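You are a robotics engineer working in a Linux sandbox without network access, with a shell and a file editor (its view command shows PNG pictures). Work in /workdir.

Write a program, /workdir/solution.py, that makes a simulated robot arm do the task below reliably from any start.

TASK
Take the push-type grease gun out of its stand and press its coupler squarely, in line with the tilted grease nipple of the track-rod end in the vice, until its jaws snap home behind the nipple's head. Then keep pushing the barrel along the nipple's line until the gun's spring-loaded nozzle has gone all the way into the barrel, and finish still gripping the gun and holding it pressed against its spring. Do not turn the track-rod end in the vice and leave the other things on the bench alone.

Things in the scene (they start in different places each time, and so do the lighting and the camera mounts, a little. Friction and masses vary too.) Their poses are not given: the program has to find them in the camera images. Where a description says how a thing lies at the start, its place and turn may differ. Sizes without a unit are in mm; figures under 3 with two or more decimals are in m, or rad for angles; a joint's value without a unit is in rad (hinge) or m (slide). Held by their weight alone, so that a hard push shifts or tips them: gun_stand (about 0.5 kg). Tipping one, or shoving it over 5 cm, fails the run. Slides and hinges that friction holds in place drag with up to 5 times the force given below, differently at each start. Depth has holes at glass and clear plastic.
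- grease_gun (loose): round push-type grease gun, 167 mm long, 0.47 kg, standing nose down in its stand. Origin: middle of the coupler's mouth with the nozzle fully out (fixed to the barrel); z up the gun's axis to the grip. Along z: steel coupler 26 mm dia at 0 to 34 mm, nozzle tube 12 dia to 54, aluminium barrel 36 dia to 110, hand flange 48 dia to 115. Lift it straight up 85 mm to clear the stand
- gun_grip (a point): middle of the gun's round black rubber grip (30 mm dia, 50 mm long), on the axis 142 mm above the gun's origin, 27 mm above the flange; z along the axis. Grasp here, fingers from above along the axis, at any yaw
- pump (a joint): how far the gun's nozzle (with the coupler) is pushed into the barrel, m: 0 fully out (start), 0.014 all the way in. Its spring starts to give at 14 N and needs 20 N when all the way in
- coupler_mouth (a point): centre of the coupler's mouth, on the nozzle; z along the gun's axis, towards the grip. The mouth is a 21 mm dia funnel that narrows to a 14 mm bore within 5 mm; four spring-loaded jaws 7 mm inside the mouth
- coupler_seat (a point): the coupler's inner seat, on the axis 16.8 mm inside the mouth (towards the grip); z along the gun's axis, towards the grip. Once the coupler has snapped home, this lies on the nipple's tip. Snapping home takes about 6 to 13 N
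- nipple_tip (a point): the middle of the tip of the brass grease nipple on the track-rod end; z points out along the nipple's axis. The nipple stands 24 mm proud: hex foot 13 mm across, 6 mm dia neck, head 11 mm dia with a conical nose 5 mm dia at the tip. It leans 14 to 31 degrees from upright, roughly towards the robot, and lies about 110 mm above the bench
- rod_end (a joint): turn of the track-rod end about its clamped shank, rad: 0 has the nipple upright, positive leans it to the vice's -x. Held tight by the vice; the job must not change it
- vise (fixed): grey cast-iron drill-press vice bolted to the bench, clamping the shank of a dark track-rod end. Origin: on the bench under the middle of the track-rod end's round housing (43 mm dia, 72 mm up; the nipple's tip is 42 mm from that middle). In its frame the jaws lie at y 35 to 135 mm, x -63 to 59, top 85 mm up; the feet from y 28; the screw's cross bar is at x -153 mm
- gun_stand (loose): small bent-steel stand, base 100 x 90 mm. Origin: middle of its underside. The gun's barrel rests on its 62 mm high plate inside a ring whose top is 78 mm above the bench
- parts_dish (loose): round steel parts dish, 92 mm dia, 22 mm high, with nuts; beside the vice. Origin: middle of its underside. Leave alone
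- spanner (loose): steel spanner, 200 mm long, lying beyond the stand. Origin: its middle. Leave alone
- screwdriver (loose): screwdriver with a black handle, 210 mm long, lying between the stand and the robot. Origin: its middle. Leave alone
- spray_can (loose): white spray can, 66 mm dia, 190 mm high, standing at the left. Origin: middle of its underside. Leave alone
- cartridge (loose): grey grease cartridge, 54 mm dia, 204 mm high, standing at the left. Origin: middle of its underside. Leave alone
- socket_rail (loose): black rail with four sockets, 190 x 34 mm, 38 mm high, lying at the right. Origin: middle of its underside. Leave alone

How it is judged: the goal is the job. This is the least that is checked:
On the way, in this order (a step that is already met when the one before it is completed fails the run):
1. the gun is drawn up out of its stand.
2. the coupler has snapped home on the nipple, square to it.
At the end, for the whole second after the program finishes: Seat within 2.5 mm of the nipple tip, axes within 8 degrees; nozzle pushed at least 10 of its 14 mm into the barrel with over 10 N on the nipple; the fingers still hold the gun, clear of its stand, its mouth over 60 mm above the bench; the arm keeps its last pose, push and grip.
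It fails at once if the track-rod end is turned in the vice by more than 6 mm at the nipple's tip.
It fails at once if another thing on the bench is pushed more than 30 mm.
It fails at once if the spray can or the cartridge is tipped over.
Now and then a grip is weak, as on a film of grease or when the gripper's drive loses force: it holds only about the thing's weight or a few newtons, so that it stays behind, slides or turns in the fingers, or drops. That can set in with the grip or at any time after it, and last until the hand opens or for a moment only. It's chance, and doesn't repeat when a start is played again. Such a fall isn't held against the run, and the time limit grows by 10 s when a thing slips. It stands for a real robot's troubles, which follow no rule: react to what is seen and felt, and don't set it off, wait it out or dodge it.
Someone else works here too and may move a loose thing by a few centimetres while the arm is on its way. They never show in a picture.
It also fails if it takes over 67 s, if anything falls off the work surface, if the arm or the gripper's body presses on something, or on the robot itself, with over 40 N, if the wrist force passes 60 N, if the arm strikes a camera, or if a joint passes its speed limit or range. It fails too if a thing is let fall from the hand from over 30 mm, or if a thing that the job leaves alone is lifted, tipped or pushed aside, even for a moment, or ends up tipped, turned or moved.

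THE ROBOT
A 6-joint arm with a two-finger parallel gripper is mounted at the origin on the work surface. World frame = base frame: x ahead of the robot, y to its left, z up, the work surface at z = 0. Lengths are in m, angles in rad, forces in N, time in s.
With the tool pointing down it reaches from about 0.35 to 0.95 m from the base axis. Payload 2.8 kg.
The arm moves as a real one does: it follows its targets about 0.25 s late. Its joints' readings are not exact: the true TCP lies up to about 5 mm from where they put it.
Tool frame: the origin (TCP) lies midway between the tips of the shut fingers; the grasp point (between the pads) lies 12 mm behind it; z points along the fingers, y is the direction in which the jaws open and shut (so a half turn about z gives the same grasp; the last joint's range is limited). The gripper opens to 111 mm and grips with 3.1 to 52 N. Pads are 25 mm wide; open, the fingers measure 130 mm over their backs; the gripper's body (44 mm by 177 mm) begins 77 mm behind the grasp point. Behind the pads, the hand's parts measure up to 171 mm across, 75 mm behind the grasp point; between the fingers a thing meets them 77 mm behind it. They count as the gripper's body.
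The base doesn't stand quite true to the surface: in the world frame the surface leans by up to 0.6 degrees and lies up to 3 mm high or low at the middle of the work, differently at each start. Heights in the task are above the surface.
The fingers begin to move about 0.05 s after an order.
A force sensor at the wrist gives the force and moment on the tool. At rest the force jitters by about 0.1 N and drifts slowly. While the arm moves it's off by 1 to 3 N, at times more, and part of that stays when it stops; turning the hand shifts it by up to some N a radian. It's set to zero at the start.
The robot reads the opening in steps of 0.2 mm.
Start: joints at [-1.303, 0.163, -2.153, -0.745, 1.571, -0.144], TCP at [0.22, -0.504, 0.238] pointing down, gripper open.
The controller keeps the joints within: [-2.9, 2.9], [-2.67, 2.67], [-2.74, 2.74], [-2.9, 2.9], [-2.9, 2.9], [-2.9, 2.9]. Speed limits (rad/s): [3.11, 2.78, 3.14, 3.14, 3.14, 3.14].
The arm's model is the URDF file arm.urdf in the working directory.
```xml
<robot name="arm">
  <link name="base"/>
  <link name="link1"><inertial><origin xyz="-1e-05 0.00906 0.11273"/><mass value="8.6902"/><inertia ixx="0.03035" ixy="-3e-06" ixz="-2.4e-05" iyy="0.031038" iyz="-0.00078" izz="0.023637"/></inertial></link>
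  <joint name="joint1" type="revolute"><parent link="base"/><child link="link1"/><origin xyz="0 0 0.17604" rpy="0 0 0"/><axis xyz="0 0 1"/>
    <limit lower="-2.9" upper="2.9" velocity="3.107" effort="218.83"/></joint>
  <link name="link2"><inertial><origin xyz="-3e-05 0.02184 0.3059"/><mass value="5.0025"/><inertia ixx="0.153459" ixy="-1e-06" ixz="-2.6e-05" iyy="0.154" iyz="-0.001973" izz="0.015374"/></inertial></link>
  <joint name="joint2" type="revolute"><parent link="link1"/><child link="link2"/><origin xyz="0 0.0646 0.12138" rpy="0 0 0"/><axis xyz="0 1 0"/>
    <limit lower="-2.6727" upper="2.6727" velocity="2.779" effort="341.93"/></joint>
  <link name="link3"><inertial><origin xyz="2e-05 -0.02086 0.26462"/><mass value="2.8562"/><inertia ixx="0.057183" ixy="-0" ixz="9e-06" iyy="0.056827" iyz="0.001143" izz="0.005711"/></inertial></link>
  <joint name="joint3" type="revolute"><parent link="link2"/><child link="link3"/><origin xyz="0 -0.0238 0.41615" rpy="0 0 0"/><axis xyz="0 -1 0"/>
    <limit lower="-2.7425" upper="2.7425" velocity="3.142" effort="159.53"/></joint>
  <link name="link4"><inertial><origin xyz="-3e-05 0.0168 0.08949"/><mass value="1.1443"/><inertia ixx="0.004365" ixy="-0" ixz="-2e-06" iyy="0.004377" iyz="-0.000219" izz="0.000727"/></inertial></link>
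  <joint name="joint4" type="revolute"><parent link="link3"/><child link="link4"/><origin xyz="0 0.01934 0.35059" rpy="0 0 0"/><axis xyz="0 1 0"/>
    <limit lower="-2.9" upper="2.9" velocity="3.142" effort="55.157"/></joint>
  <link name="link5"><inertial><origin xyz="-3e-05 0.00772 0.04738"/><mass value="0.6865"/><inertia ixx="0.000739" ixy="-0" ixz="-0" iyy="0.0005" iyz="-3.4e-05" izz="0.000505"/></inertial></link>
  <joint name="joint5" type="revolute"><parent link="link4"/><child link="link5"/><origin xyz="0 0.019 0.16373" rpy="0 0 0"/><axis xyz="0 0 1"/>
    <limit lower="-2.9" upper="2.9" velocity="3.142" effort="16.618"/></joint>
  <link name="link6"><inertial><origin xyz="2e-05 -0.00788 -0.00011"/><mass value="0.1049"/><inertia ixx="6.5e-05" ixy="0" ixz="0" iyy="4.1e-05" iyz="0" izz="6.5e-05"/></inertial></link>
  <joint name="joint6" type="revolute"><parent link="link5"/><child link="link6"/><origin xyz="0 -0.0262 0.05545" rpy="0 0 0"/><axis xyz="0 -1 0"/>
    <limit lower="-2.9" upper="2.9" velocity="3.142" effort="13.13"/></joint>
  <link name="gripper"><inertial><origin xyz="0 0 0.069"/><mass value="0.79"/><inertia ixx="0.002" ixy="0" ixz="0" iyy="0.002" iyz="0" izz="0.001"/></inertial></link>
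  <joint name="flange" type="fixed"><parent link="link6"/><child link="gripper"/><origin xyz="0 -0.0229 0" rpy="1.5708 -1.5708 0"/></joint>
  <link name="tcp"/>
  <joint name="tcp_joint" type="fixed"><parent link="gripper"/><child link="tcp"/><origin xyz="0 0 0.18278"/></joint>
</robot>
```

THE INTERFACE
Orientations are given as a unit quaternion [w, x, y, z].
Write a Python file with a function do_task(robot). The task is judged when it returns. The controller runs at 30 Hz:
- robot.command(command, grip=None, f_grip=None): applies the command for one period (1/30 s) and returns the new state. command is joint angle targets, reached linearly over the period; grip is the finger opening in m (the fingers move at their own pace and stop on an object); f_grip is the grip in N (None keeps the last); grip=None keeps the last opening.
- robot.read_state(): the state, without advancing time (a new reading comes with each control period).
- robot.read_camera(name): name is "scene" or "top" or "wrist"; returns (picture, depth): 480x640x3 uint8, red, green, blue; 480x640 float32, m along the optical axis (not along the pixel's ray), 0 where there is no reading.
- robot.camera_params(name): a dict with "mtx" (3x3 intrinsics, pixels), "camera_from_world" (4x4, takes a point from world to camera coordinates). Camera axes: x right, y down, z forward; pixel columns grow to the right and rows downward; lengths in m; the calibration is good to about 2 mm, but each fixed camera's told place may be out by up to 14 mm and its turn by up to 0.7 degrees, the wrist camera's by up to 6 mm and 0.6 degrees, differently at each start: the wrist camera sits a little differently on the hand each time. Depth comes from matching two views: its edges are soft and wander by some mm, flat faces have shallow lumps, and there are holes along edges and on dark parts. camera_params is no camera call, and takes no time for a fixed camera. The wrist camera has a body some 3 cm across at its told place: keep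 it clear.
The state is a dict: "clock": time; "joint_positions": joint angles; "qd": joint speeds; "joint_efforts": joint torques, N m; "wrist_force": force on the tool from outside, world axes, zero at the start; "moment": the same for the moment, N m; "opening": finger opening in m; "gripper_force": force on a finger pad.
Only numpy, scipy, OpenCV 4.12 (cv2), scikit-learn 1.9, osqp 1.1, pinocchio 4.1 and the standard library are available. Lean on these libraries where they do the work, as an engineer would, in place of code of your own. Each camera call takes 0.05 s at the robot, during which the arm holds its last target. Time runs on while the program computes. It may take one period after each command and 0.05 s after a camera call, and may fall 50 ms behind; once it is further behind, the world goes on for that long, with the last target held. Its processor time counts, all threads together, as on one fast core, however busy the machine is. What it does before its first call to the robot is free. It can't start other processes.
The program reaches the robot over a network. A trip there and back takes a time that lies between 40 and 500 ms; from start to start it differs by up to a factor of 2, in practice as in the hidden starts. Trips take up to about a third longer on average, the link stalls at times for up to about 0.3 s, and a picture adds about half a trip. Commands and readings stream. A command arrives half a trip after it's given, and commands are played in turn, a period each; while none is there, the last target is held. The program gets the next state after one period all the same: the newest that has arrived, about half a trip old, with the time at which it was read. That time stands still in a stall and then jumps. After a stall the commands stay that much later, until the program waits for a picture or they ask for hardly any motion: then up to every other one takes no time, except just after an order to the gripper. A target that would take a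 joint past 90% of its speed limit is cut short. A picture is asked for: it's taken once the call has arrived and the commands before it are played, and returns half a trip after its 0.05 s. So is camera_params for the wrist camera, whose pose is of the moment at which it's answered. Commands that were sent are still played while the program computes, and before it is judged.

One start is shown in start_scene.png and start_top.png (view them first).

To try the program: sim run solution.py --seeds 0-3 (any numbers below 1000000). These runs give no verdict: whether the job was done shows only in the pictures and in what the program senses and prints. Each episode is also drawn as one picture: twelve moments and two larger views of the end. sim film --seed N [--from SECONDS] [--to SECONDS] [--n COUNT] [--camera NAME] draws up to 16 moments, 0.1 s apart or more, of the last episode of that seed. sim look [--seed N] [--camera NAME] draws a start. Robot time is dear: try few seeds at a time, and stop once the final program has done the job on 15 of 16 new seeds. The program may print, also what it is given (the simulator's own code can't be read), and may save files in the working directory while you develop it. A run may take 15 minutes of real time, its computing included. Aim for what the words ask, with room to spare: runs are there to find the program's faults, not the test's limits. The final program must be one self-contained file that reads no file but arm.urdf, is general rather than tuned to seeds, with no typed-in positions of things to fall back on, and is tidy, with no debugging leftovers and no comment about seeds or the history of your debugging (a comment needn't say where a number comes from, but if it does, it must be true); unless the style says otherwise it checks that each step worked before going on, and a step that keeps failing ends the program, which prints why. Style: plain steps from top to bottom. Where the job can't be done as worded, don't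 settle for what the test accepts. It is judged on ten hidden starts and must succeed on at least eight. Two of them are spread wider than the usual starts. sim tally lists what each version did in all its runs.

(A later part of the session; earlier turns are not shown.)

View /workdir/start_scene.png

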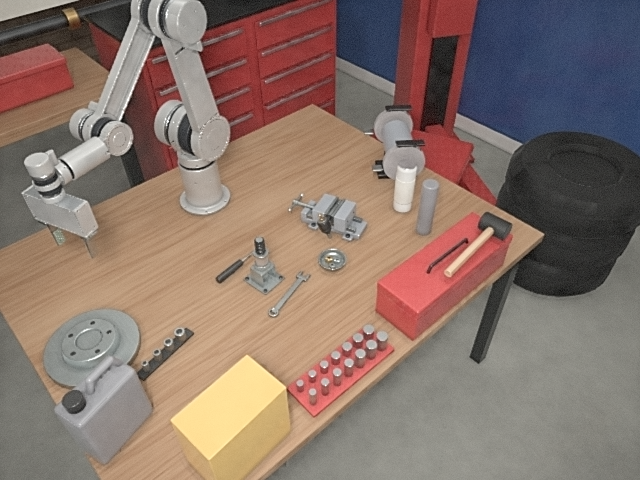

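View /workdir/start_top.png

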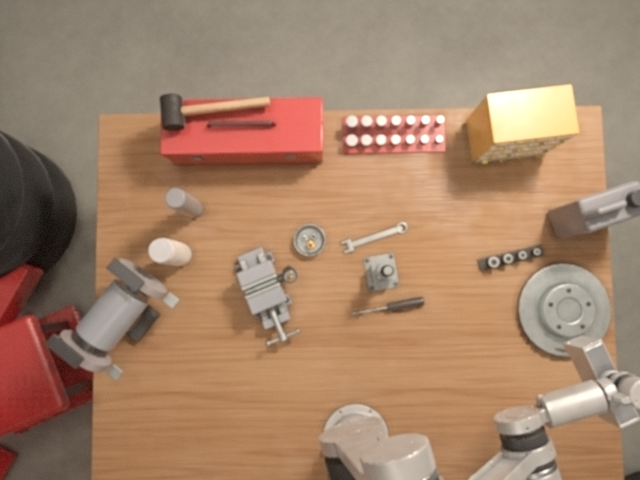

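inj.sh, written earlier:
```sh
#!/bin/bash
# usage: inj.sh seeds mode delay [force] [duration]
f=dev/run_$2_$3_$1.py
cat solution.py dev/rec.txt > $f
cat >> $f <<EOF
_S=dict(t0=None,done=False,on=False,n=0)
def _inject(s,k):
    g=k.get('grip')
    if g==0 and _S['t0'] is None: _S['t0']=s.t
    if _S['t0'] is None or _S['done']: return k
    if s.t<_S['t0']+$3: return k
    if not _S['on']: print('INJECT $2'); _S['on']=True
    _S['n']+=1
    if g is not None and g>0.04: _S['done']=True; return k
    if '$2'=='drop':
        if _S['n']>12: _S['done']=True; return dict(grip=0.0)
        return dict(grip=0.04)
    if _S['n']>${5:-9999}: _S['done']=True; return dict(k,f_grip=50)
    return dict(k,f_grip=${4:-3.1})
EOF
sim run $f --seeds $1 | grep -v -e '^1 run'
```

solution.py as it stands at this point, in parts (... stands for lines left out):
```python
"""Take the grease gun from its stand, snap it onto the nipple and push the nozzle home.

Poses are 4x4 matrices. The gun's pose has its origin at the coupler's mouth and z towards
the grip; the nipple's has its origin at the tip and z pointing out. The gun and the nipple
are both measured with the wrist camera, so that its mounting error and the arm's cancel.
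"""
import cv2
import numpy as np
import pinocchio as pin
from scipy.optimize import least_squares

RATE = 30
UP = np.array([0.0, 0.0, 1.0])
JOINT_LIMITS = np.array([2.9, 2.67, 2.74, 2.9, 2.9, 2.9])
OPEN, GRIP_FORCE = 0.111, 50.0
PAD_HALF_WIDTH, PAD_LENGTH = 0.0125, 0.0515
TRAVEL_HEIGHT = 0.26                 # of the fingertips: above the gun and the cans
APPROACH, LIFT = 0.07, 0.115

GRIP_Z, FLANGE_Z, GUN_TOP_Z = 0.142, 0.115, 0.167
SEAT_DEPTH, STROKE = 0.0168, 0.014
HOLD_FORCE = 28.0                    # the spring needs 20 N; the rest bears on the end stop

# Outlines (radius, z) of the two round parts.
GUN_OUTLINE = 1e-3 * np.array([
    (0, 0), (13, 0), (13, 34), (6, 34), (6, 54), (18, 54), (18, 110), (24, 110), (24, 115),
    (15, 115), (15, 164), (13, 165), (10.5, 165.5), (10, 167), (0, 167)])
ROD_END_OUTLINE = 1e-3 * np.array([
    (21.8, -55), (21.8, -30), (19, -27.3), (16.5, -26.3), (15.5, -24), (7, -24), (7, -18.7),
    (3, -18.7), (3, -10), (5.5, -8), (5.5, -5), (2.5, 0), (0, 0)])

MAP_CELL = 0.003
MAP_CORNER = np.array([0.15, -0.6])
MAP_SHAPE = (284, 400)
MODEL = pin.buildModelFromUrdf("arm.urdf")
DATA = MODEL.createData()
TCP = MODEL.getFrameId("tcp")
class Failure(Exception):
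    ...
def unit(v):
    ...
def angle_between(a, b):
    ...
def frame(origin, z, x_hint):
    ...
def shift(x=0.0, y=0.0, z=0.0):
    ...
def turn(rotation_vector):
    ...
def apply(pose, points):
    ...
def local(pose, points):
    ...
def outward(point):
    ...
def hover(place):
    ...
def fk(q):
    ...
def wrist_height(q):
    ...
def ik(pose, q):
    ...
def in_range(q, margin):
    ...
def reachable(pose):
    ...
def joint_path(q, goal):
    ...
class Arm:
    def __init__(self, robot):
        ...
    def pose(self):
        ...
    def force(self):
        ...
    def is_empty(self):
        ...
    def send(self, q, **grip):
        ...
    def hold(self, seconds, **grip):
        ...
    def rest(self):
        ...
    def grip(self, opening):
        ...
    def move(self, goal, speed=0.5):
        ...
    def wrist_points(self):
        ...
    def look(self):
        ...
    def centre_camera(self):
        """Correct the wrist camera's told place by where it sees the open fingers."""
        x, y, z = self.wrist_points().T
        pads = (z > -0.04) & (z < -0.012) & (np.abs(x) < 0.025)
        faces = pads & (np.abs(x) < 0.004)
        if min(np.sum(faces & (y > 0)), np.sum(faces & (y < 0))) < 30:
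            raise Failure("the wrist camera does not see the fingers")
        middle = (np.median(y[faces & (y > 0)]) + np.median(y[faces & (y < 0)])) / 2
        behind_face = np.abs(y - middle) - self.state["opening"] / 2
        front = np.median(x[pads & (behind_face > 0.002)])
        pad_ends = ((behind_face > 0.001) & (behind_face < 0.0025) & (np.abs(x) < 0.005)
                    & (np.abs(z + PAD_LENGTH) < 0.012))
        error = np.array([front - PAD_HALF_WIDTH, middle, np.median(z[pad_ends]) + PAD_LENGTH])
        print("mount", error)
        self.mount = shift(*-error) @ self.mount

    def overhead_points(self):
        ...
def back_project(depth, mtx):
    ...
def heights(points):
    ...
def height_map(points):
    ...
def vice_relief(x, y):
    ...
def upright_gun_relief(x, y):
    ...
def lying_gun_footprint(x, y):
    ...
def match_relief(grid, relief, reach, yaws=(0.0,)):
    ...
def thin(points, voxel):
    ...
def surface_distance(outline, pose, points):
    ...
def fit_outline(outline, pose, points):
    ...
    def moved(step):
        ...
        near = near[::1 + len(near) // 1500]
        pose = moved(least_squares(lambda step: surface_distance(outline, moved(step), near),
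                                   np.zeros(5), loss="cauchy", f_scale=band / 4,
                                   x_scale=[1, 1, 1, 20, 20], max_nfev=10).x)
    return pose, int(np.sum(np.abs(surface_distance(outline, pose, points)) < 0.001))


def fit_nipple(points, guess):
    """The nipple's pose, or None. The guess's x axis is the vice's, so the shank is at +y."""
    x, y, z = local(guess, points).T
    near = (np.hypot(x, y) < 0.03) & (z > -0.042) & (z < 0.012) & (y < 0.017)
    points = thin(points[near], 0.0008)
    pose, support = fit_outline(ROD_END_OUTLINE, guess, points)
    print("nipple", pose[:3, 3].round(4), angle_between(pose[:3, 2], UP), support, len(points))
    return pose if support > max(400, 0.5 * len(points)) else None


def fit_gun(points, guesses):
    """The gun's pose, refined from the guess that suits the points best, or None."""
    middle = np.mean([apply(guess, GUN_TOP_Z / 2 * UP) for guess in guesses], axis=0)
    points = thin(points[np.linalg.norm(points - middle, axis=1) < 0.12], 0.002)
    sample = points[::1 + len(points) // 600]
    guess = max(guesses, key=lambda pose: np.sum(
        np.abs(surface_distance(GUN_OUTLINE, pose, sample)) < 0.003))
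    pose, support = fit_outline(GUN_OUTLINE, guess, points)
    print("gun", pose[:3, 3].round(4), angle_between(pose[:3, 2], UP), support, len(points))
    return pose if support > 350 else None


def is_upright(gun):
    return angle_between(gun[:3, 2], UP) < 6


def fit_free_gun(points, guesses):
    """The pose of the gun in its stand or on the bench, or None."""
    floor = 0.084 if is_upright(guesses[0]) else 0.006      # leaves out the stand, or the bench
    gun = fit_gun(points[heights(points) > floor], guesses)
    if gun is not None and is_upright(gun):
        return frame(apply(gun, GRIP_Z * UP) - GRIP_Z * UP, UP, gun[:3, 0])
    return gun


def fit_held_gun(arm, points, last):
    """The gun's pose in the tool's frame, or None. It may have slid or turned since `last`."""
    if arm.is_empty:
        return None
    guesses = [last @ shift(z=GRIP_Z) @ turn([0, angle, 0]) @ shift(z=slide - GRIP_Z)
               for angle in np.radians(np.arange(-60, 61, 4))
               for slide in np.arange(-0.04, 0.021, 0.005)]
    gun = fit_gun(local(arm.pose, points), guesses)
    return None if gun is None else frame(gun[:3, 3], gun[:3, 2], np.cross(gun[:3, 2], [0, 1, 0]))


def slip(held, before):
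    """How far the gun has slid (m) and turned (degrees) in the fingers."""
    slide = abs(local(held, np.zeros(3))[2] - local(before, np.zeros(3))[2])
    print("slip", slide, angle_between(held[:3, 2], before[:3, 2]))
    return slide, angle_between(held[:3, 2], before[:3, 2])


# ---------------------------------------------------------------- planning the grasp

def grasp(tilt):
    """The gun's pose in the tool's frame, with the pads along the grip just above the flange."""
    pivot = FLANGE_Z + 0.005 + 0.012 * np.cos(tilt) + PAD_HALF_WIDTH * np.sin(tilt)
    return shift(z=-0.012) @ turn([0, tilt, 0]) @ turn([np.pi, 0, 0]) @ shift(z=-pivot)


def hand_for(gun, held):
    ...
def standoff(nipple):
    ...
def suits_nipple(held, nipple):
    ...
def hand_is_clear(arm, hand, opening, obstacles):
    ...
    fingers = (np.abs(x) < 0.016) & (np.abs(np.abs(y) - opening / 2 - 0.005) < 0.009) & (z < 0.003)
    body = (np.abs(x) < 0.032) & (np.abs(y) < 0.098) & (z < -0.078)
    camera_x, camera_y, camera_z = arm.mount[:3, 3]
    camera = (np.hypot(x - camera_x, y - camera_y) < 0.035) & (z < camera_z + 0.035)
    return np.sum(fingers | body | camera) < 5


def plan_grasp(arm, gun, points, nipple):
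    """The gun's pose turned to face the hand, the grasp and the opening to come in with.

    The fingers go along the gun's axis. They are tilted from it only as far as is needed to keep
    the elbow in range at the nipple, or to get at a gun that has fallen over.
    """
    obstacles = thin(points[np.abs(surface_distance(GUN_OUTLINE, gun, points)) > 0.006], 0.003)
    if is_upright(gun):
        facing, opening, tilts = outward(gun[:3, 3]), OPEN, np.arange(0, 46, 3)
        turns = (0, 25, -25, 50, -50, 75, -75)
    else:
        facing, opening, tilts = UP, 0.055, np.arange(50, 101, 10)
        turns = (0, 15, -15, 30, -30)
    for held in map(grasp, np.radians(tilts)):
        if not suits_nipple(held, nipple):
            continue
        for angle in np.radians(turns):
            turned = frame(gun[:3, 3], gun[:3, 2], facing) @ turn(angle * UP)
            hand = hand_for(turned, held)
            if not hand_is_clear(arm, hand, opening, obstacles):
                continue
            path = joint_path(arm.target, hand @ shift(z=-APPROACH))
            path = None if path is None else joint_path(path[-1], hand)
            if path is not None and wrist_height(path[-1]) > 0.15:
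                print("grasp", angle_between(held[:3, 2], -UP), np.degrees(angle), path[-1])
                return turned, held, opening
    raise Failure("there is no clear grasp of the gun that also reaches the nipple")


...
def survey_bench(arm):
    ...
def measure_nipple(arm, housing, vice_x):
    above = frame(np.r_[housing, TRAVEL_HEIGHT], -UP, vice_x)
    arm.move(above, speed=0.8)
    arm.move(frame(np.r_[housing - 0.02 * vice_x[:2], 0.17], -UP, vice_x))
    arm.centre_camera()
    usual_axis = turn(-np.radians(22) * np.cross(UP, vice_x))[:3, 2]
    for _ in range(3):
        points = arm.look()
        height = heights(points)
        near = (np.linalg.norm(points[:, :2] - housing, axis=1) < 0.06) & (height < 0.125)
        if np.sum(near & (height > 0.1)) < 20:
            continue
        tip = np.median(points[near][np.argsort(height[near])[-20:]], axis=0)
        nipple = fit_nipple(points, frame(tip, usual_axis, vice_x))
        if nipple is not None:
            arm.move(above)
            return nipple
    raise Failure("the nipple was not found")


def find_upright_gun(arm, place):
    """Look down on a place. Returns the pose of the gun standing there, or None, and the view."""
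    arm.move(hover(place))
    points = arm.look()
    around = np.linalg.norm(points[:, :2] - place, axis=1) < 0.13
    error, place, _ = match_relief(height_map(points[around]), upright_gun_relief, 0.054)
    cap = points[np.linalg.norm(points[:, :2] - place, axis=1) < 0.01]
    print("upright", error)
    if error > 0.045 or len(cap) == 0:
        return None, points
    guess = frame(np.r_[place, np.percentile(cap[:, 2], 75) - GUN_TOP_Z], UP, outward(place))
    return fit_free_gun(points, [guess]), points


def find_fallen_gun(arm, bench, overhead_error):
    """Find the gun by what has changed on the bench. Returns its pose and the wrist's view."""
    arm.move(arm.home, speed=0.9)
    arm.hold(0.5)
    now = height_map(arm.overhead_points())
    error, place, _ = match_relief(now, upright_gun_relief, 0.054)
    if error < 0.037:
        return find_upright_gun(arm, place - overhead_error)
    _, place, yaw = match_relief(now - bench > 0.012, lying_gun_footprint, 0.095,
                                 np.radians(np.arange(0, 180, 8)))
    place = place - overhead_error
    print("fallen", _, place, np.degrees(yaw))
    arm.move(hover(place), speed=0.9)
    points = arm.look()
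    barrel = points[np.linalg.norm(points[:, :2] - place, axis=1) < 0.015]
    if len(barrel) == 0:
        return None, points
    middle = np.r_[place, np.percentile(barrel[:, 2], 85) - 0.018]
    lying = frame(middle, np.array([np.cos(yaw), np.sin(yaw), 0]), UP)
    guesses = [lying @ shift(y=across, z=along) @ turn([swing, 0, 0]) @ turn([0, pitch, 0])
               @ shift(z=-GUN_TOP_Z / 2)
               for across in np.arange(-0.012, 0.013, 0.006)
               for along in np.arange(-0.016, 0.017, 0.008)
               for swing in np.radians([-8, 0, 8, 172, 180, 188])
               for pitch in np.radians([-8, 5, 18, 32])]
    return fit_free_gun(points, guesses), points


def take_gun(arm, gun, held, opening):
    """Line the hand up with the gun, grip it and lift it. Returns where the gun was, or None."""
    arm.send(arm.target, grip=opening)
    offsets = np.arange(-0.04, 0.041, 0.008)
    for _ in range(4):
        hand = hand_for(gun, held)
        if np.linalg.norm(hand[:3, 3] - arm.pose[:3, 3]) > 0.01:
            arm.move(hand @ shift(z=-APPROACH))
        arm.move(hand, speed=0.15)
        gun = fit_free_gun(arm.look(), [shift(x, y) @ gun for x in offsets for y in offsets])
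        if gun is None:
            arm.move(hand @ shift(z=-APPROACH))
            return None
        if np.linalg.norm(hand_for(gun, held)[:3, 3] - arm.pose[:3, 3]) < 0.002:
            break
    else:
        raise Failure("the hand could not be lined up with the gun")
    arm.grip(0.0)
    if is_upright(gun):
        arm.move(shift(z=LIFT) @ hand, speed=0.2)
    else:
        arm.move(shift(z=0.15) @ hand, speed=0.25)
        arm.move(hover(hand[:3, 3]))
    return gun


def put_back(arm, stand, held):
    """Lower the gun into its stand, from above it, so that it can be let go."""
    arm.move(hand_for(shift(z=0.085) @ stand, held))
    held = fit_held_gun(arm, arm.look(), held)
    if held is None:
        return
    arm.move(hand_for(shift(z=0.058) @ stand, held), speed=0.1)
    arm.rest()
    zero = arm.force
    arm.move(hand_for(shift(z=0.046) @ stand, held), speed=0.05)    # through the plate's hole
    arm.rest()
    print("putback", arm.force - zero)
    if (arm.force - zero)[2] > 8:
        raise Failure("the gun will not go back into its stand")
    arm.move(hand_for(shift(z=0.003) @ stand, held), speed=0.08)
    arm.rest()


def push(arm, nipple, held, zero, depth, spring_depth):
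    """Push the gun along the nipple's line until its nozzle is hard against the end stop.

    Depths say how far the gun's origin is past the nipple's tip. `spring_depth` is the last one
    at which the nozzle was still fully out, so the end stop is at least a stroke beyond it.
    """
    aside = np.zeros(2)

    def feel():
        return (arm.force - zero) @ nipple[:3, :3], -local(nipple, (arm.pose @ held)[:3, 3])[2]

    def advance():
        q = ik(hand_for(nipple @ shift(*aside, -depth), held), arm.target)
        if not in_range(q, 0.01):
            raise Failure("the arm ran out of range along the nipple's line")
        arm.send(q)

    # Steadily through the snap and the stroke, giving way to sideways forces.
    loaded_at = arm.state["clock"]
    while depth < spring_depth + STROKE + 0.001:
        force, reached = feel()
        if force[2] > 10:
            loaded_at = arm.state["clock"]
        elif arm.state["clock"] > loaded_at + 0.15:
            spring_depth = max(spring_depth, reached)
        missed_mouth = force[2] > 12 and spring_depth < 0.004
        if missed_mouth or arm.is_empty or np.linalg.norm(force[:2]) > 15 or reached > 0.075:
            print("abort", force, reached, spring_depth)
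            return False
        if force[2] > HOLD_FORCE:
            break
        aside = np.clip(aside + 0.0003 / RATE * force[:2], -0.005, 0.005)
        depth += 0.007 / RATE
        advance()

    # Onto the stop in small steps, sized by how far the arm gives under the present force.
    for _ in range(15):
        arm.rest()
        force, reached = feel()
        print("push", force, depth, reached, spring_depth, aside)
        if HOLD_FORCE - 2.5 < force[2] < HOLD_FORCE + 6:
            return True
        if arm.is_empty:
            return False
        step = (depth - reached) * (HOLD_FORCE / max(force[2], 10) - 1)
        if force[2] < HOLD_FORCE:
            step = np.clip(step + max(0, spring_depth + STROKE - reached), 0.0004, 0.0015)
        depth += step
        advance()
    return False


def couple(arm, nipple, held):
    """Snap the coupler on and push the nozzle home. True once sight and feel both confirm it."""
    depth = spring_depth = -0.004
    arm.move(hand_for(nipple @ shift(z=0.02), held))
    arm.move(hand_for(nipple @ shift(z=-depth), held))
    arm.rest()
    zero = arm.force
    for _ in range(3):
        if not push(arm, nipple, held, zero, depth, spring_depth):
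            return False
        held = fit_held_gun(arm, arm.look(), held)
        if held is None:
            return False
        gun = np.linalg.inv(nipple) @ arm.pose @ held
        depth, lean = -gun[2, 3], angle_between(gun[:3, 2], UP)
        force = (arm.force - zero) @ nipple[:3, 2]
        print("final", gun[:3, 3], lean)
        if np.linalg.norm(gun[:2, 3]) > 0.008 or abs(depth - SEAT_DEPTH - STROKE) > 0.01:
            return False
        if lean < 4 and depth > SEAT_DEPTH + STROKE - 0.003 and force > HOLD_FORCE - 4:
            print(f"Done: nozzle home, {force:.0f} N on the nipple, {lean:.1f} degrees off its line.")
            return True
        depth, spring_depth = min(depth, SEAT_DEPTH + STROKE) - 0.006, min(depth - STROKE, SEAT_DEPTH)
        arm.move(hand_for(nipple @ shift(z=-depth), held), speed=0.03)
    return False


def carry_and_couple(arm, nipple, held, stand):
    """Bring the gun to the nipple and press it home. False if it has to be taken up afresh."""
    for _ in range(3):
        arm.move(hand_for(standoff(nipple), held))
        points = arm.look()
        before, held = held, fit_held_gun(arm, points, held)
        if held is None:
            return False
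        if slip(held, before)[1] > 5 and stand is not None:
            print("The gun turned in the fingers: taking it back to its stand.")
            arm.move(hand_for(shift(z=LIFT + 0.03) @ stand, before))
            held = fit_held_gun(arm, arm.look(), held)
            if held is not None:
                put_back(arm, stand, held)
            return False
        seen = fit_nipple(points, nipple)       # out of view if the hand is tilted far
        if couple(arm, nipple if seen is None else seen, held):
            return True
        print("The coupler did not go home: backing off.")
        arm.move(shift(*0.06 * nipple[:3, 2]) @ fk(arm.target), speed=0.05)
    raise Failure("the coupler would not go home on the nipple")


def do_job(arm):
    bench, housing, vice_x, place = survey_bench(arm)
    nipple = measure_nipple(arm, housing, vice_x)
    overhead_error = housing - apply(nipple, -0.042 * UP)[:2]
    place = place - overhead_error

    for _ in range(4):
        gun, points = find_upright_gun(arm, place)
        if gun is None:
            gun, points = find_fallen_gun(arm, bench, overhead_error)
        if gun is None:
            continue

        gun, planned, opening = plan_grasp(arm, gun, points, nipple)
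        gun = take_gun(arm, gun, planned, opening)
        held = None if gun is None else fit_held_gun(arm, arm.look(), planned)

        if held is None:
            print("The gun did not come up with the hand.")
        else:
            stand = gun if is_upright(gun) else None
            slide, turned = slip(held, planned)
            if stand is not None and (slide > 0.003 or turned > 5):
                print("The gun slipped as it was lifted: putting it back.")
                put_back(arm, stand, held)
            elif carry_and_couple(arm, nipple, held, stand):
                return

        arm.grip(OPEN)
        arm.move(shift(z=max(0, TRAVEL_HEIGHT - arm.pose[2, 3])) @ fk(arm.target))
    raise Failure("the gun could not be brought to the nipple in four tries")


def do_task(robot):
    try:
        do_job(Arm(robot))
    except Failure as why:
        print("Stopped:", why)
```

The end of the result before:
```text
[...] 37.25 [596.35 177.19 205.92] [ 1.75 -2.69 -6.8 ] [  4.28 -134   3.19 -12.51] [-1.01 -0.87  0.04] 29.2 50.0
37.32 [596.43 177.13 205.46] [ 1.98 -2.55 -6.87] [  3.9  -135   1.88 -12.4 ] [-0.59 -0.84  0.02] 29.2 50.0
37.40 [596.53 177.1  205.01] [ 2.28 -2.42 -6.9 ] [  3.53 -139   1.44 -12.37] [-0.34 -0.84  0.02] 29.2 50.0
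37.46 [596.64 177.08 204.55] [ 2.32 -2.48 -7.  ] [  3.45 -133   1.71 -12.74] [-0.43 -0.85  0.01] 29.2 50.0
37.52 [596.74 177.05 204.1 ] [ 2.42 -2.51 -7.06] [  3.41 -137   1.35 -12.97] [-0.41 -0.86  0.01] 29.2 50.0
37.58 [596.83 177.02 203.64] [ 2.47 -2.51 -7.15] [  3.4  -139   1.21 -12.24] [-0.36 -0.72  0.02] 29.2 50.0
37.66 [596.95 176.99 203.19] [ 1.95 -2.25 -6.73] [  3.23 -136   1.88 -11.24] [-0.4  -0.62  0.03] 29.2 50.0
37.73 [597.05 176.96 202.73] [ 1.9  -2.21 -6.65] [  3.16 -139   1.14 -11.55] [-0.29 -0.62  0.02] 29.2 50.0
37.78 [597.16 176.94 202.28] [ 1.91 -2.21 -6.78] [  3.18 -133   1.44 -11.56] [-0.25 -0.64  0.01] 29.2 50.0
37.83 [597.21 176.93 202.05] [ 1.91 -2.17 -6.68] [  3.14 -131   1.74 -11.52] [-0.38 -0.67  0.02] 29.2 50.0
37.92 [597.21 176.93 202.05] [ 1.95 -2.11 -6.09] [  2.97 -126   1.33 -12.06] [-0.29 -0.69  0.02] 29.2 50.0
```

```bash
cd /workdir; python - <<'E'
import re
s=open('solution.py').read()
def rep(a,b):
    global s
    assert s.count(a)==1,(s.count(a),a)
    s=s.replace(a,b)
def between(a,b,new):
    global s
    i=s.index(a); j=s.index(b,i) if b else len(s); s=s[:i]+new+s[j:]
s=re.sub(r'\n *print\("(mount|nipple|gun|slip|grasp|upright|fallen)".*','',s)
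between('RATE = 30','# Outlines','''RATE = 30
UP = np.array([0.0, 0.0, 1.0])
JOINT_LIMITS = np.array([2.9, 2.67, 2.74, 2.9, 2.9, 2.9])
OPEN, GRIP_FORCE = 0.111, 50.0
PAD_HALF_WIDTH, PAD_LENGTH, GRASP_POINT = 0.0125, 0.0515, 0.012
TRAVEL_HEIGHT = 0.26                 # of the fingertips: above the gun and the cans
APPROACH = 0.07                      # the last, straight part of the way to a grasp
LIFT = 0.115

GRIP_Z, FLANGE_Z, GUN_TOP_Z = 0.142, 0.115, 0.167
SEAT_DEPTH, STROKE = 0.0168, 0.014
SPRING_PRELOAD, SPRING_RATE = 14.0, 6.0 / STROKE
HOLD_FORCE = 28.0                    # the spring takes 20 N; the rest bears on the end stop
TIP_FROM_HOUSING = 0.042

''')
rep('import cv2\n','from collections import deque\n\nimport cv2\n')
rep('''    pivot = FLANGE_Z + 0.005 + 0.012 * np.cos(tilt) + PAD_HALF_WIDTH * np.sin(tilt)
    return shift(z=-0.012) @''','''    pivot = FLANGE_Z + 0.005 + GRASP_POINT * np.cos(tilt) + PAD_HALF_WIDTH * np.sin(tilt)
    return shift(z=-GRASP_POINT) @''')
rep('''        self.mount = shift(*-error) @ self.mount''','''        if not np.linalg.norm(error) < 0.012:
            raise Failure("the fingers are not where the wrist camera should see them")
        self.mount = shift(*-error) @ self.mount''')
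rep('support > 350','support > 250')
rep('''def find_fallen_gun(arm, bench, overhead_error):
    """Find the gun by what has changed on the bench. Returns its pose and the wrist's view."""''','''def find_lost_gun(arm, bench, overhead_error):
    """Find the gun by what has changed on the bench. Returns its pose, or None, and the view."""''')
rep('''def slip(held, before):
    """How far the gun has slid (m) and turned (degrees) in the fingers."""
    slide = abs(local(held, np.zeros(3))[2] - local(before, np.zeros(3))[2])
    return slide, angle_between(held[:3, 2], before[:3, 2])''','''def flange_gap(held):
    """How far the fingertips are above the flange, along the gun."""
    return local(held, np.zeros(3))[2] - FLANGE_Z


def has_turned(held, before):
    return held is None or angle_between(held[:3, 2], before[:3, 2]) > 5''')
between('def take_gun(',None,'''def take_gun(arm, gun, held, opening):
    """Line the hand up with the gun, grip it and lift it. Returns where the gun was, or None."""
    arm.send(arm.target, grip=opening)
    offsets = np.arange(-0.04, 0.041, 0.008)
    for _ in range(6):
        hand = hand_for(gun, held)
        x, y, z = local(hand, arm.pose[:3, 3])
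        if np.hypot(x, y) < 0.01 and z > -APPROACH - 0.01:
            arm.move(hand, speed=0.15)
        else:
            arm.move(hand @ shift(z=-APPROACH))
        gun = fit_free_gun(arm.look(), [shift(x, y) @ gun for x in offsets for y in offsets])
        if gun is None:
            arm.move(hand @ shift(z=-APPROACH))
            return None
        if np.linalg.norm(hand_for(gun, held)[:3, 3] - arm.pose[:3, 3]) < 0.002:
            break
    else:
        raise Failure("the hand could not be lined up with the gun")

    arm.grip(0.0)
    if is_upright(gun):
        arm.move(shift(z=LIFT) @ hand, speed=0.2)
    else:
        arm.move(shift(z=0.15) @ hand, speed=0.25)
        arm.move(hover(hand[:3, 3]))
    return gun


def put_back(arm, stand, held):
    """Lower a loosely held gun into its stand. False if it is lost on the way."""
    arm.move(shift(z=0.03) @ fk(arm.target))
    arm.move(hand_for(shift(z=LIFT + 0.01) @ stand, held))
    held = fit_held_gun(arm, arm.look(), held)
    if arm.is_empty:
        return False
    if held is None:
        raise Failure("what the fingers hold is not recognised as the gun")
    arm.move(hand_for(shift(z=0.085) @ stand, held), speed=0.15)    # just above the ring
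    arm.move(hand_for(shift(z=0.058) @ stand, held), speed=0.1)     # just above the plate
    arm.rest()
    zero = arm.force
    arm.move(hand_for(shift(z=0.046) @ stand, held), speed=0.05)    # through the plate's hole
    arm.rest()
    if (arm.force - zero)[2] > 8:
        raise Failure("the gun will not go back into its stand")
    arm.move(hand_for(shift(z=0.003) @ stand, held), speed=0.1)
    arm.hold(0.5)
    return True


def push(arm, nipple, held, zero, depth, free_depth):
    """Push the gun along the nipple's line until its nozzle is hard against the end stop.

    Depths say how far the gun's origin is past the nipple's tip. `free_depth` is a depth at which
    the nozzle can still be fully out, so the end stop lies at least a stroke beyond it.
    """
    aside = np.zeros(2)

    def feel():
        return (arm.force - zero) @ nipple[:3, :3], -local(nipple, (arm.pose @ held)[:3, 3])[2]

    def advance():
        q = ik(hand_for(nipple @ shift(*aside, -depth), held), arm.target)
        if not in_range(q, 0.01):
            raise Failure("the arm ran out of range along the nipple's line")
        arm.send(q)

    # Steadily through the snap and the stroke, giving way to sideways forces.
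    recent = deque([feel()[0][2]], maxlen=5)
    while depth < free_depth + STROKE + 0.001 and recent[-1] < HOLD_FORCE:
        force, reached = feel()
        recent.append(force[2])
        most_compression = max(0, max(recent) + 1.5 - SPRING_PRELOAD) / SPRING_RATE
        free_depth = max(free_depth, reached - most_compression)
        on_rim = force[2] > SPRING_PRELOAD and reached < 0.004
        met_nothing = free_depth > SEAT_DEPTH + flange_gap(held) + 0.007
        if on_rim or met_nothing or arm.is_empty or np.linalg.norm(force[:2]) > 15:
            return False
        aside = np.clip(aside + 0.0003 / RATE * force[:2], -0.005, 0.005)
        depth += 0.007 / RATE
        advance()

    # Onto the stop in small steps, sized by how far the arm gives under the present force.
    for _ in range(15):
        arm.rest()
        force, reached = feel()
        if HOLD_FORCE - 2.5 < force[2] < HOLD_FORCE + 6:
            return True
        if arm.is_empty:
            return False
        step = (depth - reached) * (HOLD_FORCE / max(force[2], 10) - 1)
        if force[2] < HOLD_FORCE:
            step = np.clip(step + max(0, free_depth + STROKE - reached), 0.0004, 0.0015)
        depth += step
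        advance()
    return False


def couple(arm, nipple, held):
    """Snap the coupler on and push the nozzle home. True once sight and feel both confirm it."""
    depth = free_depth = -0.004
    in_the_air = arm.force
    arm.move(hand_for(nipple @ shift(z=0.02), held))
    arm.move(hand_for(nipple @ shift(z=-depth), held))
    arm.rest()
    zero = arm.force
    if (zero - in_the_air) @ nipple[:3, 2] > 5:
        return False

    for _ in range(3):
        if not push(arm, nipple, held, zero, depth, free_depth):
            return False
        held = fit_held_gun(arm, arm.look(), held)
        if held is None:
            return False
        gun = np.linalg.inv(nipple) @ arm.pose @ held
        depth, lean = -gun[2, 3], angle_between(gun[:3, 2], UP)
        short = SEAT_DEPTH + STROKE - depth
        force = (arm.force - zero) @ nipple[:3, 2]
        if np.linalg.norm(gun[:2, 3]) > 0.008 or abs(short) > 0.01:
            return False
        if lean < 4 and short < 0.003 and force > HOLD_FORCE - 4:
            print(f"Done: nozzle home, {force:.0f} N on the nipple, {lean:.1f} deg off its line.")
            return True

        # The gun has moved in the fingers: ease off, square it up and push again.
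        free_depth, depth = depth - STROKE, depth - 0.005
        arm.move(hand_for(nipple @ shift(z=-depth), held), speed=0.04)
    return False


def carry_and_couple(arm, nipple, held, can_put_back):
    """Bring the gun to the nipple and press it home. False if it has to be taken up afresh."""
    for _ in range(3):
        arm.move(hand_for(standoff(nipple), held))
        points = arm.look()
        before, held = held, fit_held_gun(arm, points, held)
        if held is None or (can_put_back and has_turned(held, before)):
            return False

        # Seen beside the gun, the tip is free of the camera's and the arm's errors.
        target, seen = nipple.copy(), fit_nipple(points, nipple)
        if seen is not None and angle_between(seen[:3, 2], nipple[:3, 2]) < 5:
            target[:3, 3] = seen[:3, 3]
        if couple(arm, target, held):
            return True
        print("The coupler did not go home: backing off.")
        gun = fk(arm.target) @ held
        arm.move(hand_for(gun @ shift(z=0.025 - local(nipple, gun[:3, 3])[2]), held), speed=0.08)
    raise Failure("the coupler would not go home on the nipple")


def do_job(arm):
    # 1. Find the vice and the gun from above, then measure the nipple from close by.
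    bench, housing, vice_x, place = survey_bench(arm)
    nipple = measure_nipple(arm, housing, vice_x)
    overhead_error = housing - apply(nipple, -TIP_FROM_HOUSING * UP)[:2]

    # 2. Measure the gun from close by.
    gun, view = find_upright_gun(arm, place - overhead_error)

    for _ in range(4):
        if gun is None:
            gun, view = find_lost_gun(arm, bench, overhead_error)
            if gun is None:
                continue

        # 3. Take the gun and see how it sits in the hand.
        gun, planned, opening = plan_grasp(arm, gun, view, nipple)
        gun = take_gun(arm, gun, planned, opening)
        if gun is None:
            continue
        from_stand = is_upright(gun)
        held = fit_held_gun(arm, arm.look(), planned)
        loose = (has_turned(held, planned) or abs(flange_gap(held) - flange_gap(planned)) > 0.003
                 or arm.state["gripper_force"] < GRIP_FORCE / 2)

        # 4. Press it home. A gun that is loose over its stand is gripped afresh first.
        carried = held is not None and not (loose and from_stand)
        if carried and carry_and_couple(arm, nipple, held, from_stand):
            return

        # 5. After a slip: put the gun back if it is still in the hand, or else look for it.
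        if not arm.is_empty and not from_stand:
            raise Failure("the gun does not stay put in the fingers")
        in_stand = not arm.is_empty and put_back(arm, gun, planned)
        print("The gun slipped: gripping it afresh." if in_stand else "The gun is out of the hand.")
        arm.grip(OPEN)
        if not in_stand:
            gun, view = (None, None) if carried else find_upright_gun(arm, gun[:2, 3])
    raise Failure("the gun could not be brought to the nipple in four tries")


def do_task(robot):
    try:
        do_job(Arm(robot))
    except Failure as why:
        print("Stopped:", why)
''')
rep('''    arm.move(arm.home, speed=0.9)
''','''    arm.move(shift(z=max(0, TRAVEL_HEIGHT - arm.pose[2, 3])) @ fk(arm.target))
    arm.move(arm.home, speed=0.9)
''')
open('solution.py','w').write(s)
E
cat >> dev/rec.txt <<'E'
def _wrap(name, fmt):
    f=globals()[name]
    def g(*a,**k):
        r=f(*a,**k)
        try: print(' ',name,*fmt(r,a))
        except Exception as e: print(' ',name,r is None and 'None' or repr(e))
        return r
    globals()[name]=g
_pp=lambda T:[(T[:3,3]*1e3).round(1),round(angle_between(T[:3,2],UP),1)]
_wrap('fit_nipple',lambda r,a:_pp(r))
_wrap('fit_free_gun',lambda r,a:_pp(r))
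_wrap('fit_held_gun',lambda r,a:_pp(r)+['gap',round(flange_gap(r)*1e3,1),'gf',round(a[0].state['gripper_force'])])
_wrap('plan_grasp',lambda r,a:['tilt',round(angle_between(r[1][:3,2],-UP)),round(angle_between(r[0][:3,0],outward(r[0][:3,3]) if is_upright(r[0]) else UP))])
_wrap('find_upright_gun',lambda r,a:['off',((r[0][:2,3]-a[1])*1e3).round()])
_wrap('push',lambda r,a:[r,((a[0].force-a[3])@a[1][:3,:3]).round(1),(local(a[1],(a[0].pose@a[2])[:3,3])*1e3).round(1)])
_wrap('put_back',lambda r,a:[r])
E
dev/inj.sh 19-19 weak 10.3;  dev/inj.sh 20-20 weak 13.5; dev/inj.sh 21-21 weak 15.3; dev/inj.sh 22-22 weak 0
```

```text
seed 19: ran (37.32 s, 1.21 s of it while the program computed)
  peaks (forces smoothed over 0.04 s; joint_speed as a share of its limit): {'wrist_N': 21.31, 'joint_speed': 0.35}
  printed:
      6.2   fit_nipple [ 544.2 -177.7  106.1] 29.0
      9.8   fit_free_gun [520.6 237.5   7.2] 0.0
      9.8   find_upright_gun off [ 6. -6.]
      9.8   plan_grasp tilt 6 0
     12.2   fit_free_gun [520.8 237.    7. ] 0.0
     14.4   fit_free_gun [520.2 237.2   7.1] 0.0
     18.4   fit_held_gun [ 14.4  -0.  119.9] 173.6 gap 5.7 gf 50
     21.6   fit_held_gun [ 13.1  -0.4 120. ] 174.2 gap 5.7 gf 50
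     21.6   fit_nipple [ 543.3 -177.4  105.8] 30.2
     24.7 INJECT weak
     34.4   push True [ 1.8  0.7 26.2] [  3.6  -0.4 -37.6]
     35.7   fit_held_gun [  9.9  -0.5 113.3] 173.0 gap -1.3 gf 11
     35.7 Done: nozzle home, 26 N on the nipple, 1.6 deg off its line.
     35.7 tag 67799
seed 19 drawn, picture: /workdir/pics/film_37_19.png
seed 20: ran (39.93 s, 1.15 s of it while the program computed)
  peaks (forces smoothed over 0.04 s; joint_speed as a share of its limit): {'wrist_N': 22.14, 'joint_speed': 0.33}
  printed:
      5.5   fit_nipple [ 461.3 -127.5  112.4] 21.1
      8.7   fit_free_gun [516.2 187.4   7.1] 0.0
      8.7   find_upright_gun off [-2. -3.]
      8.7   plan_grasp tilt 12 0
     10.8   fit_free_gun [516.9 187.4   7.1] 0.0
     12.8   fit_free_gun [517.5 186.7   7.1] 0.0
     16.6   fit_held_gun [ 27.    0.3 119.2] 168.5 gap 7.2 gf 50
     19.2   fit_held_gun [ 26.5   0.1 119.4] 168.7 gap 7.3 gf 50
     19.2   fit_nipple [ 460.4 -126.8  112.1] 21.0
     26.4 INJECT weak
     37.3   push True [ 1.8  2.1 26.7] [  4.4  -1.7 -39.6]
     38.4   fit_held_gun [ 20.4  -1.2 112.2] 170.4 gap -0.9 gf 12
     38.4 Done: nozzle home, 27 N on the nipple, 1.2 deg off its line.
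     38.4 tag 37700
seed 20 drawn, picture: /workdir/pics/film_38_20.png
seed 21: ran (38.84 s, 1.19 s of it while the program computed)
  peaks (forces smoothed over 0.04 s; joint_speed as a share of its limit): {'wrist_N': 24.79, 'joint_speed': 0.45}
  printed:
      6.6   fit_nipple [501.5 292.8 107.4] 24.7
     10.1   fit_free_gun [519.6 -73.5   7. ] 0.0
     10.1   find_upright_gun off [8. 0.]
     10.1   plan_grasp tilt 0 0
     12.4   fit_free_gun [519.4 -72.6   7. ] 0.0
     14.6   fit_free_gun [519.5 -72.4   7.2] 0.0
     18.6   fit_held_gun [ -1.7   0.8 119.1] 179.2 gap 4.1 gf 50
     21.4   fit_held_gun [ -2.    0.8 119. ] 179.1 gap 4.1 gf 50
     21.4   fit_nipple [501.5 292.8 106.8] 24.8
     30.2 INJECT weak
     35.9   push True [-0.5 -3.8 28.8] [  1.5   1.4 -34.1]
     37.2   fit_held_gun [ -1.7   0.9 115. ] 179.4 gap 0.0 gf 13
     37.2 Done: nozzle home, 29 N on the nipple, 0.8 deg off its line.
     37.2 tag 54190
seed 21 drawn, picture: /workdir/pics/film_39_21.png
seed 22: ran (44.78 s, 1.67 s of it while the program computed)
  peaks (forces smoothed over 0.04 s; joint_speed as a share of its limit): {'wrist_N': 23.97, 'joint_speed': 0.32}
  printed:
      5.6   fit_nipple [ 626.1 -122.3  104.9] 22.6
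      8.9   fit_free_gun [623.6 210.3   1. ] 0.0
      8.9   find_upright_gun off [-3. -6.]
      8.9   plan_grasp tilt 0 0
     11.0   fit_free_gun [622.6 210.2   1.1] 0.0
     13.1   fit_free_gun [622.6 210.4   2. ] 0.0
     13.1 INJECT weak
     16.9   fit_held_gun [  3.4  -0.1 119.1] 178.4 gap 4.1 gf 3
     18.9   fit_held_gun [  2.4  -0.4 119.1] 178.9 gap 4.2 gf 3
     23.3   put_back True
     23.3 The gun slipped: gripping it afresh.
     24.6   plan_grasp tilt 0 0
     26.4   fit_free_gun [623.3 211.2   2.7] 0.0
     30.1   fit_held_gun [ -0.3  -0.5 119.5] 179.5 gap 4.5 gf 50
     32.8   fit_held_gun [ -1.1  -0.7 119.5] 179.1 gap 4.5 gf 50
     32.8   fit_nipple [ 626.6 -121.7  104.6] 23.4
     42.1   push True [-2.9  2.3 27.3] [  3.4  -0.7 -29.8]
     43.2   fit_held_gun [ -4.   -0.9 119.4] 177.8 gap 4.5 gf 50
     43.2 Done: nozzle home, 27 N on the nipple, 0.7 deg off its line.
     43.2 tag 73186
seed 22 drawn, picture: /workdir/pics/film_40_22.png
```

```bash
cd /workdir; sed -i 's/    for _ in range(15):/    for _ in range(20):/' solution.py; (dev/inj.sh 23-23 drop 3.7 > dev/o1 & dev/inj.sh 24-24 drop 4.3 >dev/o2 & dev/inj.sh 25-25 drop 4.8 > dev/o3 & wait); cat dev/o[123];  dev/inj.sh 26-26 drop 6.5; dev/inj.sh 19-19 weak 7.3
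```

```text
seed 23: stopped at 67.00 s: out of time (67.0 s, 1.71 s of it while the program computed)
  peaks (forces smoothed over 0.04 s; joint_speed as a share of its limit): {'wrist_N': 30.71, 'joint_speed': 0.41}
  printed:
      6.4   fit_nipple [599.9 124.7 112.1] 21.0
      9.5   fit_free_gun [597.5 -93.1  10.2] 0.0
      9.5   find_upright_gun off [2. 4.]
      9.5   plan_grasp tilt 0 0
     11.6   fit_free_gun [598.2 -92.1   9.5] 0.0
     13.8   fit_free_gun [598.6 -91.9  10.6] 0.0
     17.8   fit_held_gun [ -0.5   0.7 119.1] 179.5 gap 4.1 gf 50
     17.8 INJECT drop
     20.3   fit_held_gun None
     20.3 The gun is out of the hand.
     28.7   fit_free_gun [ 618.3 -111.6   -8.2] 20.7
     28.7   find_upright_gun off [ 34. -21.]
     28.7   plan_grasp tilt 50 69
     31.2   fit_free_gun [ 618.8 -114.2    4. ] 24.4
     32.9   fit_free_gun [ 617.  -112.1   10.9] 24.5
     35.1   fit_free_gun [ 614.7 -109.7   17. ] 24.4
     36.8   fit_free_gun [ 614.9 -109.6   17.3] 24.5
     41.6   fit_held_gun [106.1   0.2  75.2] 129.4 gap 14.7 gf 50
     44.1   fit_held_gun [106.3   0.3  74.9] 129.3 gap 14.8 gf 50
     44.1   fit_nipple None
     66.8 tag 83128
seed 23 drawn, picture: /workdir/pics/film_43_23.png
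seed 24: ran (53.5 s, 1.71 s of it while the program computed)
  peaks (forces smoothed over 0.04 s; joint_speed as a share of its limit): {'wrist_N': 25.51, 'joint_speed': 0.32}
  printed:
      5.9   fit_nipple [ 584.7 -224.8  104.1] 27.4
      9.4   fit_free_gun [583.8 176.8   6.7] 0.0
      9.4   find_upright_gun off [ 4. -4.]
      9.4   plan_grasp tilt 0 0
     11.6   fit_free_gun [583.5 176.7   5.3] 0.0
     13.8   fit_free_gun [583.5 176.6   5.1] 0.0
     17.7   fit_held_gun [  0.7  -1.4 119.4] 179.4 gap 4.4 gf 50
     18.1 INJECT drop
     20.7   fit_held_gun None
     20.7 The gun is out of the hand.
     29.4   fit_free_gun [581.5 177.8   6.6] 0.0
     29.4   find_upright_gun off [ 4. -6.]
     29.4   plan_grasp tilt 0 0
     31.5   fit_free_gun [581.5 177.3   5.5] 0.0
     33.7   fit_free_gun [581.5 177.2   5.1] 0.0
     37.6   fit_held_gun [  0.4  -1.  119.6] 179.7 gap 4.6 gf 50
     40.6   fit_held_gun [  0.2  -1.2 119.6] 179.6 gap 4.6 gf 50
     40.6   fit_nipple [ 584.  -224.6  104.6] 28.7
     50.7   push True [-3.1  3.5 28.3] [  2.6  -1.2 -32.7]
     51.9   fit_held_gun [ -1.   -1.2 119.4] 179.3 gap 4.4 gf 50
     51.9 Done: nozzle home, 28 N on the nipple, 0.2 deg off its line.
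     51.9 tag 73985
seed 24 drawn, picture: /workdir/pics/film_42_24.png
seed 25: stopped at 67.00 s: out of time (67.0 s, 1.82 s of it while the program computed)
  peaks (forces smoothed over 0.04 s; joint_speed as a share of its limit): {'wrist_N': 31.64, 'joint_speed': 0.43}
  printed:
      6.7   fit_nipple [493.9 185.  109.7] 22.1
     10.6   fit_free_gun [ 507.7 -277.9    7.7] 0.0
     10.6   find_upright_gun off [-2.  4.]
     10.6   plan_grasp tilt 3 0
     12.8   fit_free_gun [ 507.8 -277.2    7.4] 0.0
     15.1   fit_free_gun [ 507.3 -277.5    7.5] 0.0
     19.2   fit_held_gun [  5.3   0.7 119.9] 177.6 gap 5.0 gf 50
     19.9 INJECT drop
     22.2   fit_held_gun None
     22.2 The gun is out of the hand.
     30.8   fit_free_gun [ 539.2 -146.8   10.6] 83.5
     30.8   plan_grasp tilt 50 6
     35.1   fit_free_gun [ 539.4 -149.    12.3] 84.3
     37.4   fit_free_gun [ 538.9 -148.6   12. ] 84.3
     43.8   fit_held_gun [104.1   0.3  76.9] 130.5 gap 14.1 gf 50
     46.3   fit_held_gun [104.5  -0.   76.4] 130.2 gap 14.1 gf 50
     46.3   fit_nipple None
     66.8 tag 75317
seed 25 drawn, picture: /workdir/pics/film_41_25.png
seed 26: ran (33.93 s, 1.71 s of it while the program computed)
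  peaks (forces smoothed over 0.04 s; joint_speed as a share of its limit): {'wrist_N': 6.15, 'joint_speed': 0.45}
  printed:
      6.1   fit_nipple [451.5 217.6 107.5] 15.7
      9.4   fit_free_gun [ 455.1 -113.2    4.8] 0.0
      9.4   find_upright_gun off [7. 9.]
      9.4   plan_grasp tilt 0 0
     11.5   fit_free_gun [ 455.4 -113.4    4.7] 0.0
     13.6   fit_free_gun [ 455.4 -113.9    4.9] 0.0
     17.4   fit_held_gun [ -1.9   0.  119.8] 179.1 gap 4.8 gf 50
     19.9   fit_held_gun [ -2.1  -0.1 119.9] 179.1 gap 4.9 gf 50
     19.9   fit_nipple [450.  217.7 107.3] 16.1
     20.1 INJECT drop
     21.7   push False [0. 0. 0.] [1.5 0.1 5.2]
     21.7 The coupler did not go home: backing off.
     23.8   fit_held_gun None
     23.8 The gun is out of the hand.
     32.1   fit_free_gun [454.4 174.8   6.3] 83.0
     32.1 Stopped: there is no clear grasp of the gun that also reaches the nipple
     32.1 tag 89923
seed 26 drawn, picture: /workdir/pics/film_44_26.png
seed 19: stopped at 67.00 s: out of time (67.0 s, 2.03 s of it while the program computed)
  peaks (forces smoothed over 0.04 s; joint_speed as a share of its limit): {'wrist_N': 38.87, 'joint_speed': 0.44}
  printed:
      6.2   fit_nipple [ 544.6 -177.8  105.6] 28.5
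      9.8   fit_free_gun [520.9 237.3   6.9] 0.0
      9.8   find_upright_gun off [ 6. -6.]
      9.8   plan_grasp tilt 3 0
     12.1   fit_free_gun [520.7 237.2   6.9] 0.0
     14.4   fit_free_gun [520.1 237.1   7. ] 0.0
     18.4   fit_held_gun [  7.1  -0.4 120.2] 176.8 gap 5.4 gf 50
     21.7   fit_held_gun [  6.1  -0.3 120.3] 177.2 gap 5.5 gf 50
     21.7   fit_nipple [ 544.3 -177.5  105.8] 29.1
     21.7 INJECT weak
     29.0   push False [ 0.1 -0.1  0.3] [ -0.3   0.1 -29.5]
     29.0 The coupler did not go home: backing off.
     32.1   fit_held_gun [-76.  -20.1 143.7] 155.6 gap 48.3 gf 3
     35.5   fit_held_gun None
     35.5   put_back False
     35.5 The gun is out of the hand.
     43.9   fit_free_gun [ 461.7 -250.1    8. ] 83.5
     43.9   plan_grasp tilt 90 7
     47.1   fit_free_gun [ 460.  -250.5    8.4] 83.6
     49.4   fit_free_gun [ 459.8 -250.3    9. ] 83.8
     54.6   fit_held_gun [127.4   3.3 -57.8] 68.4 gap 24.8 gf 50
     59.1   fit_held_gun [127.2   3.3 -58.8] 68.0 gap 25.0 gf 50
     59.1   fit_nipple None
     66.8 tag 67799
seed 19 drawn, picture: /workdir/pics/film_45_19.png
```

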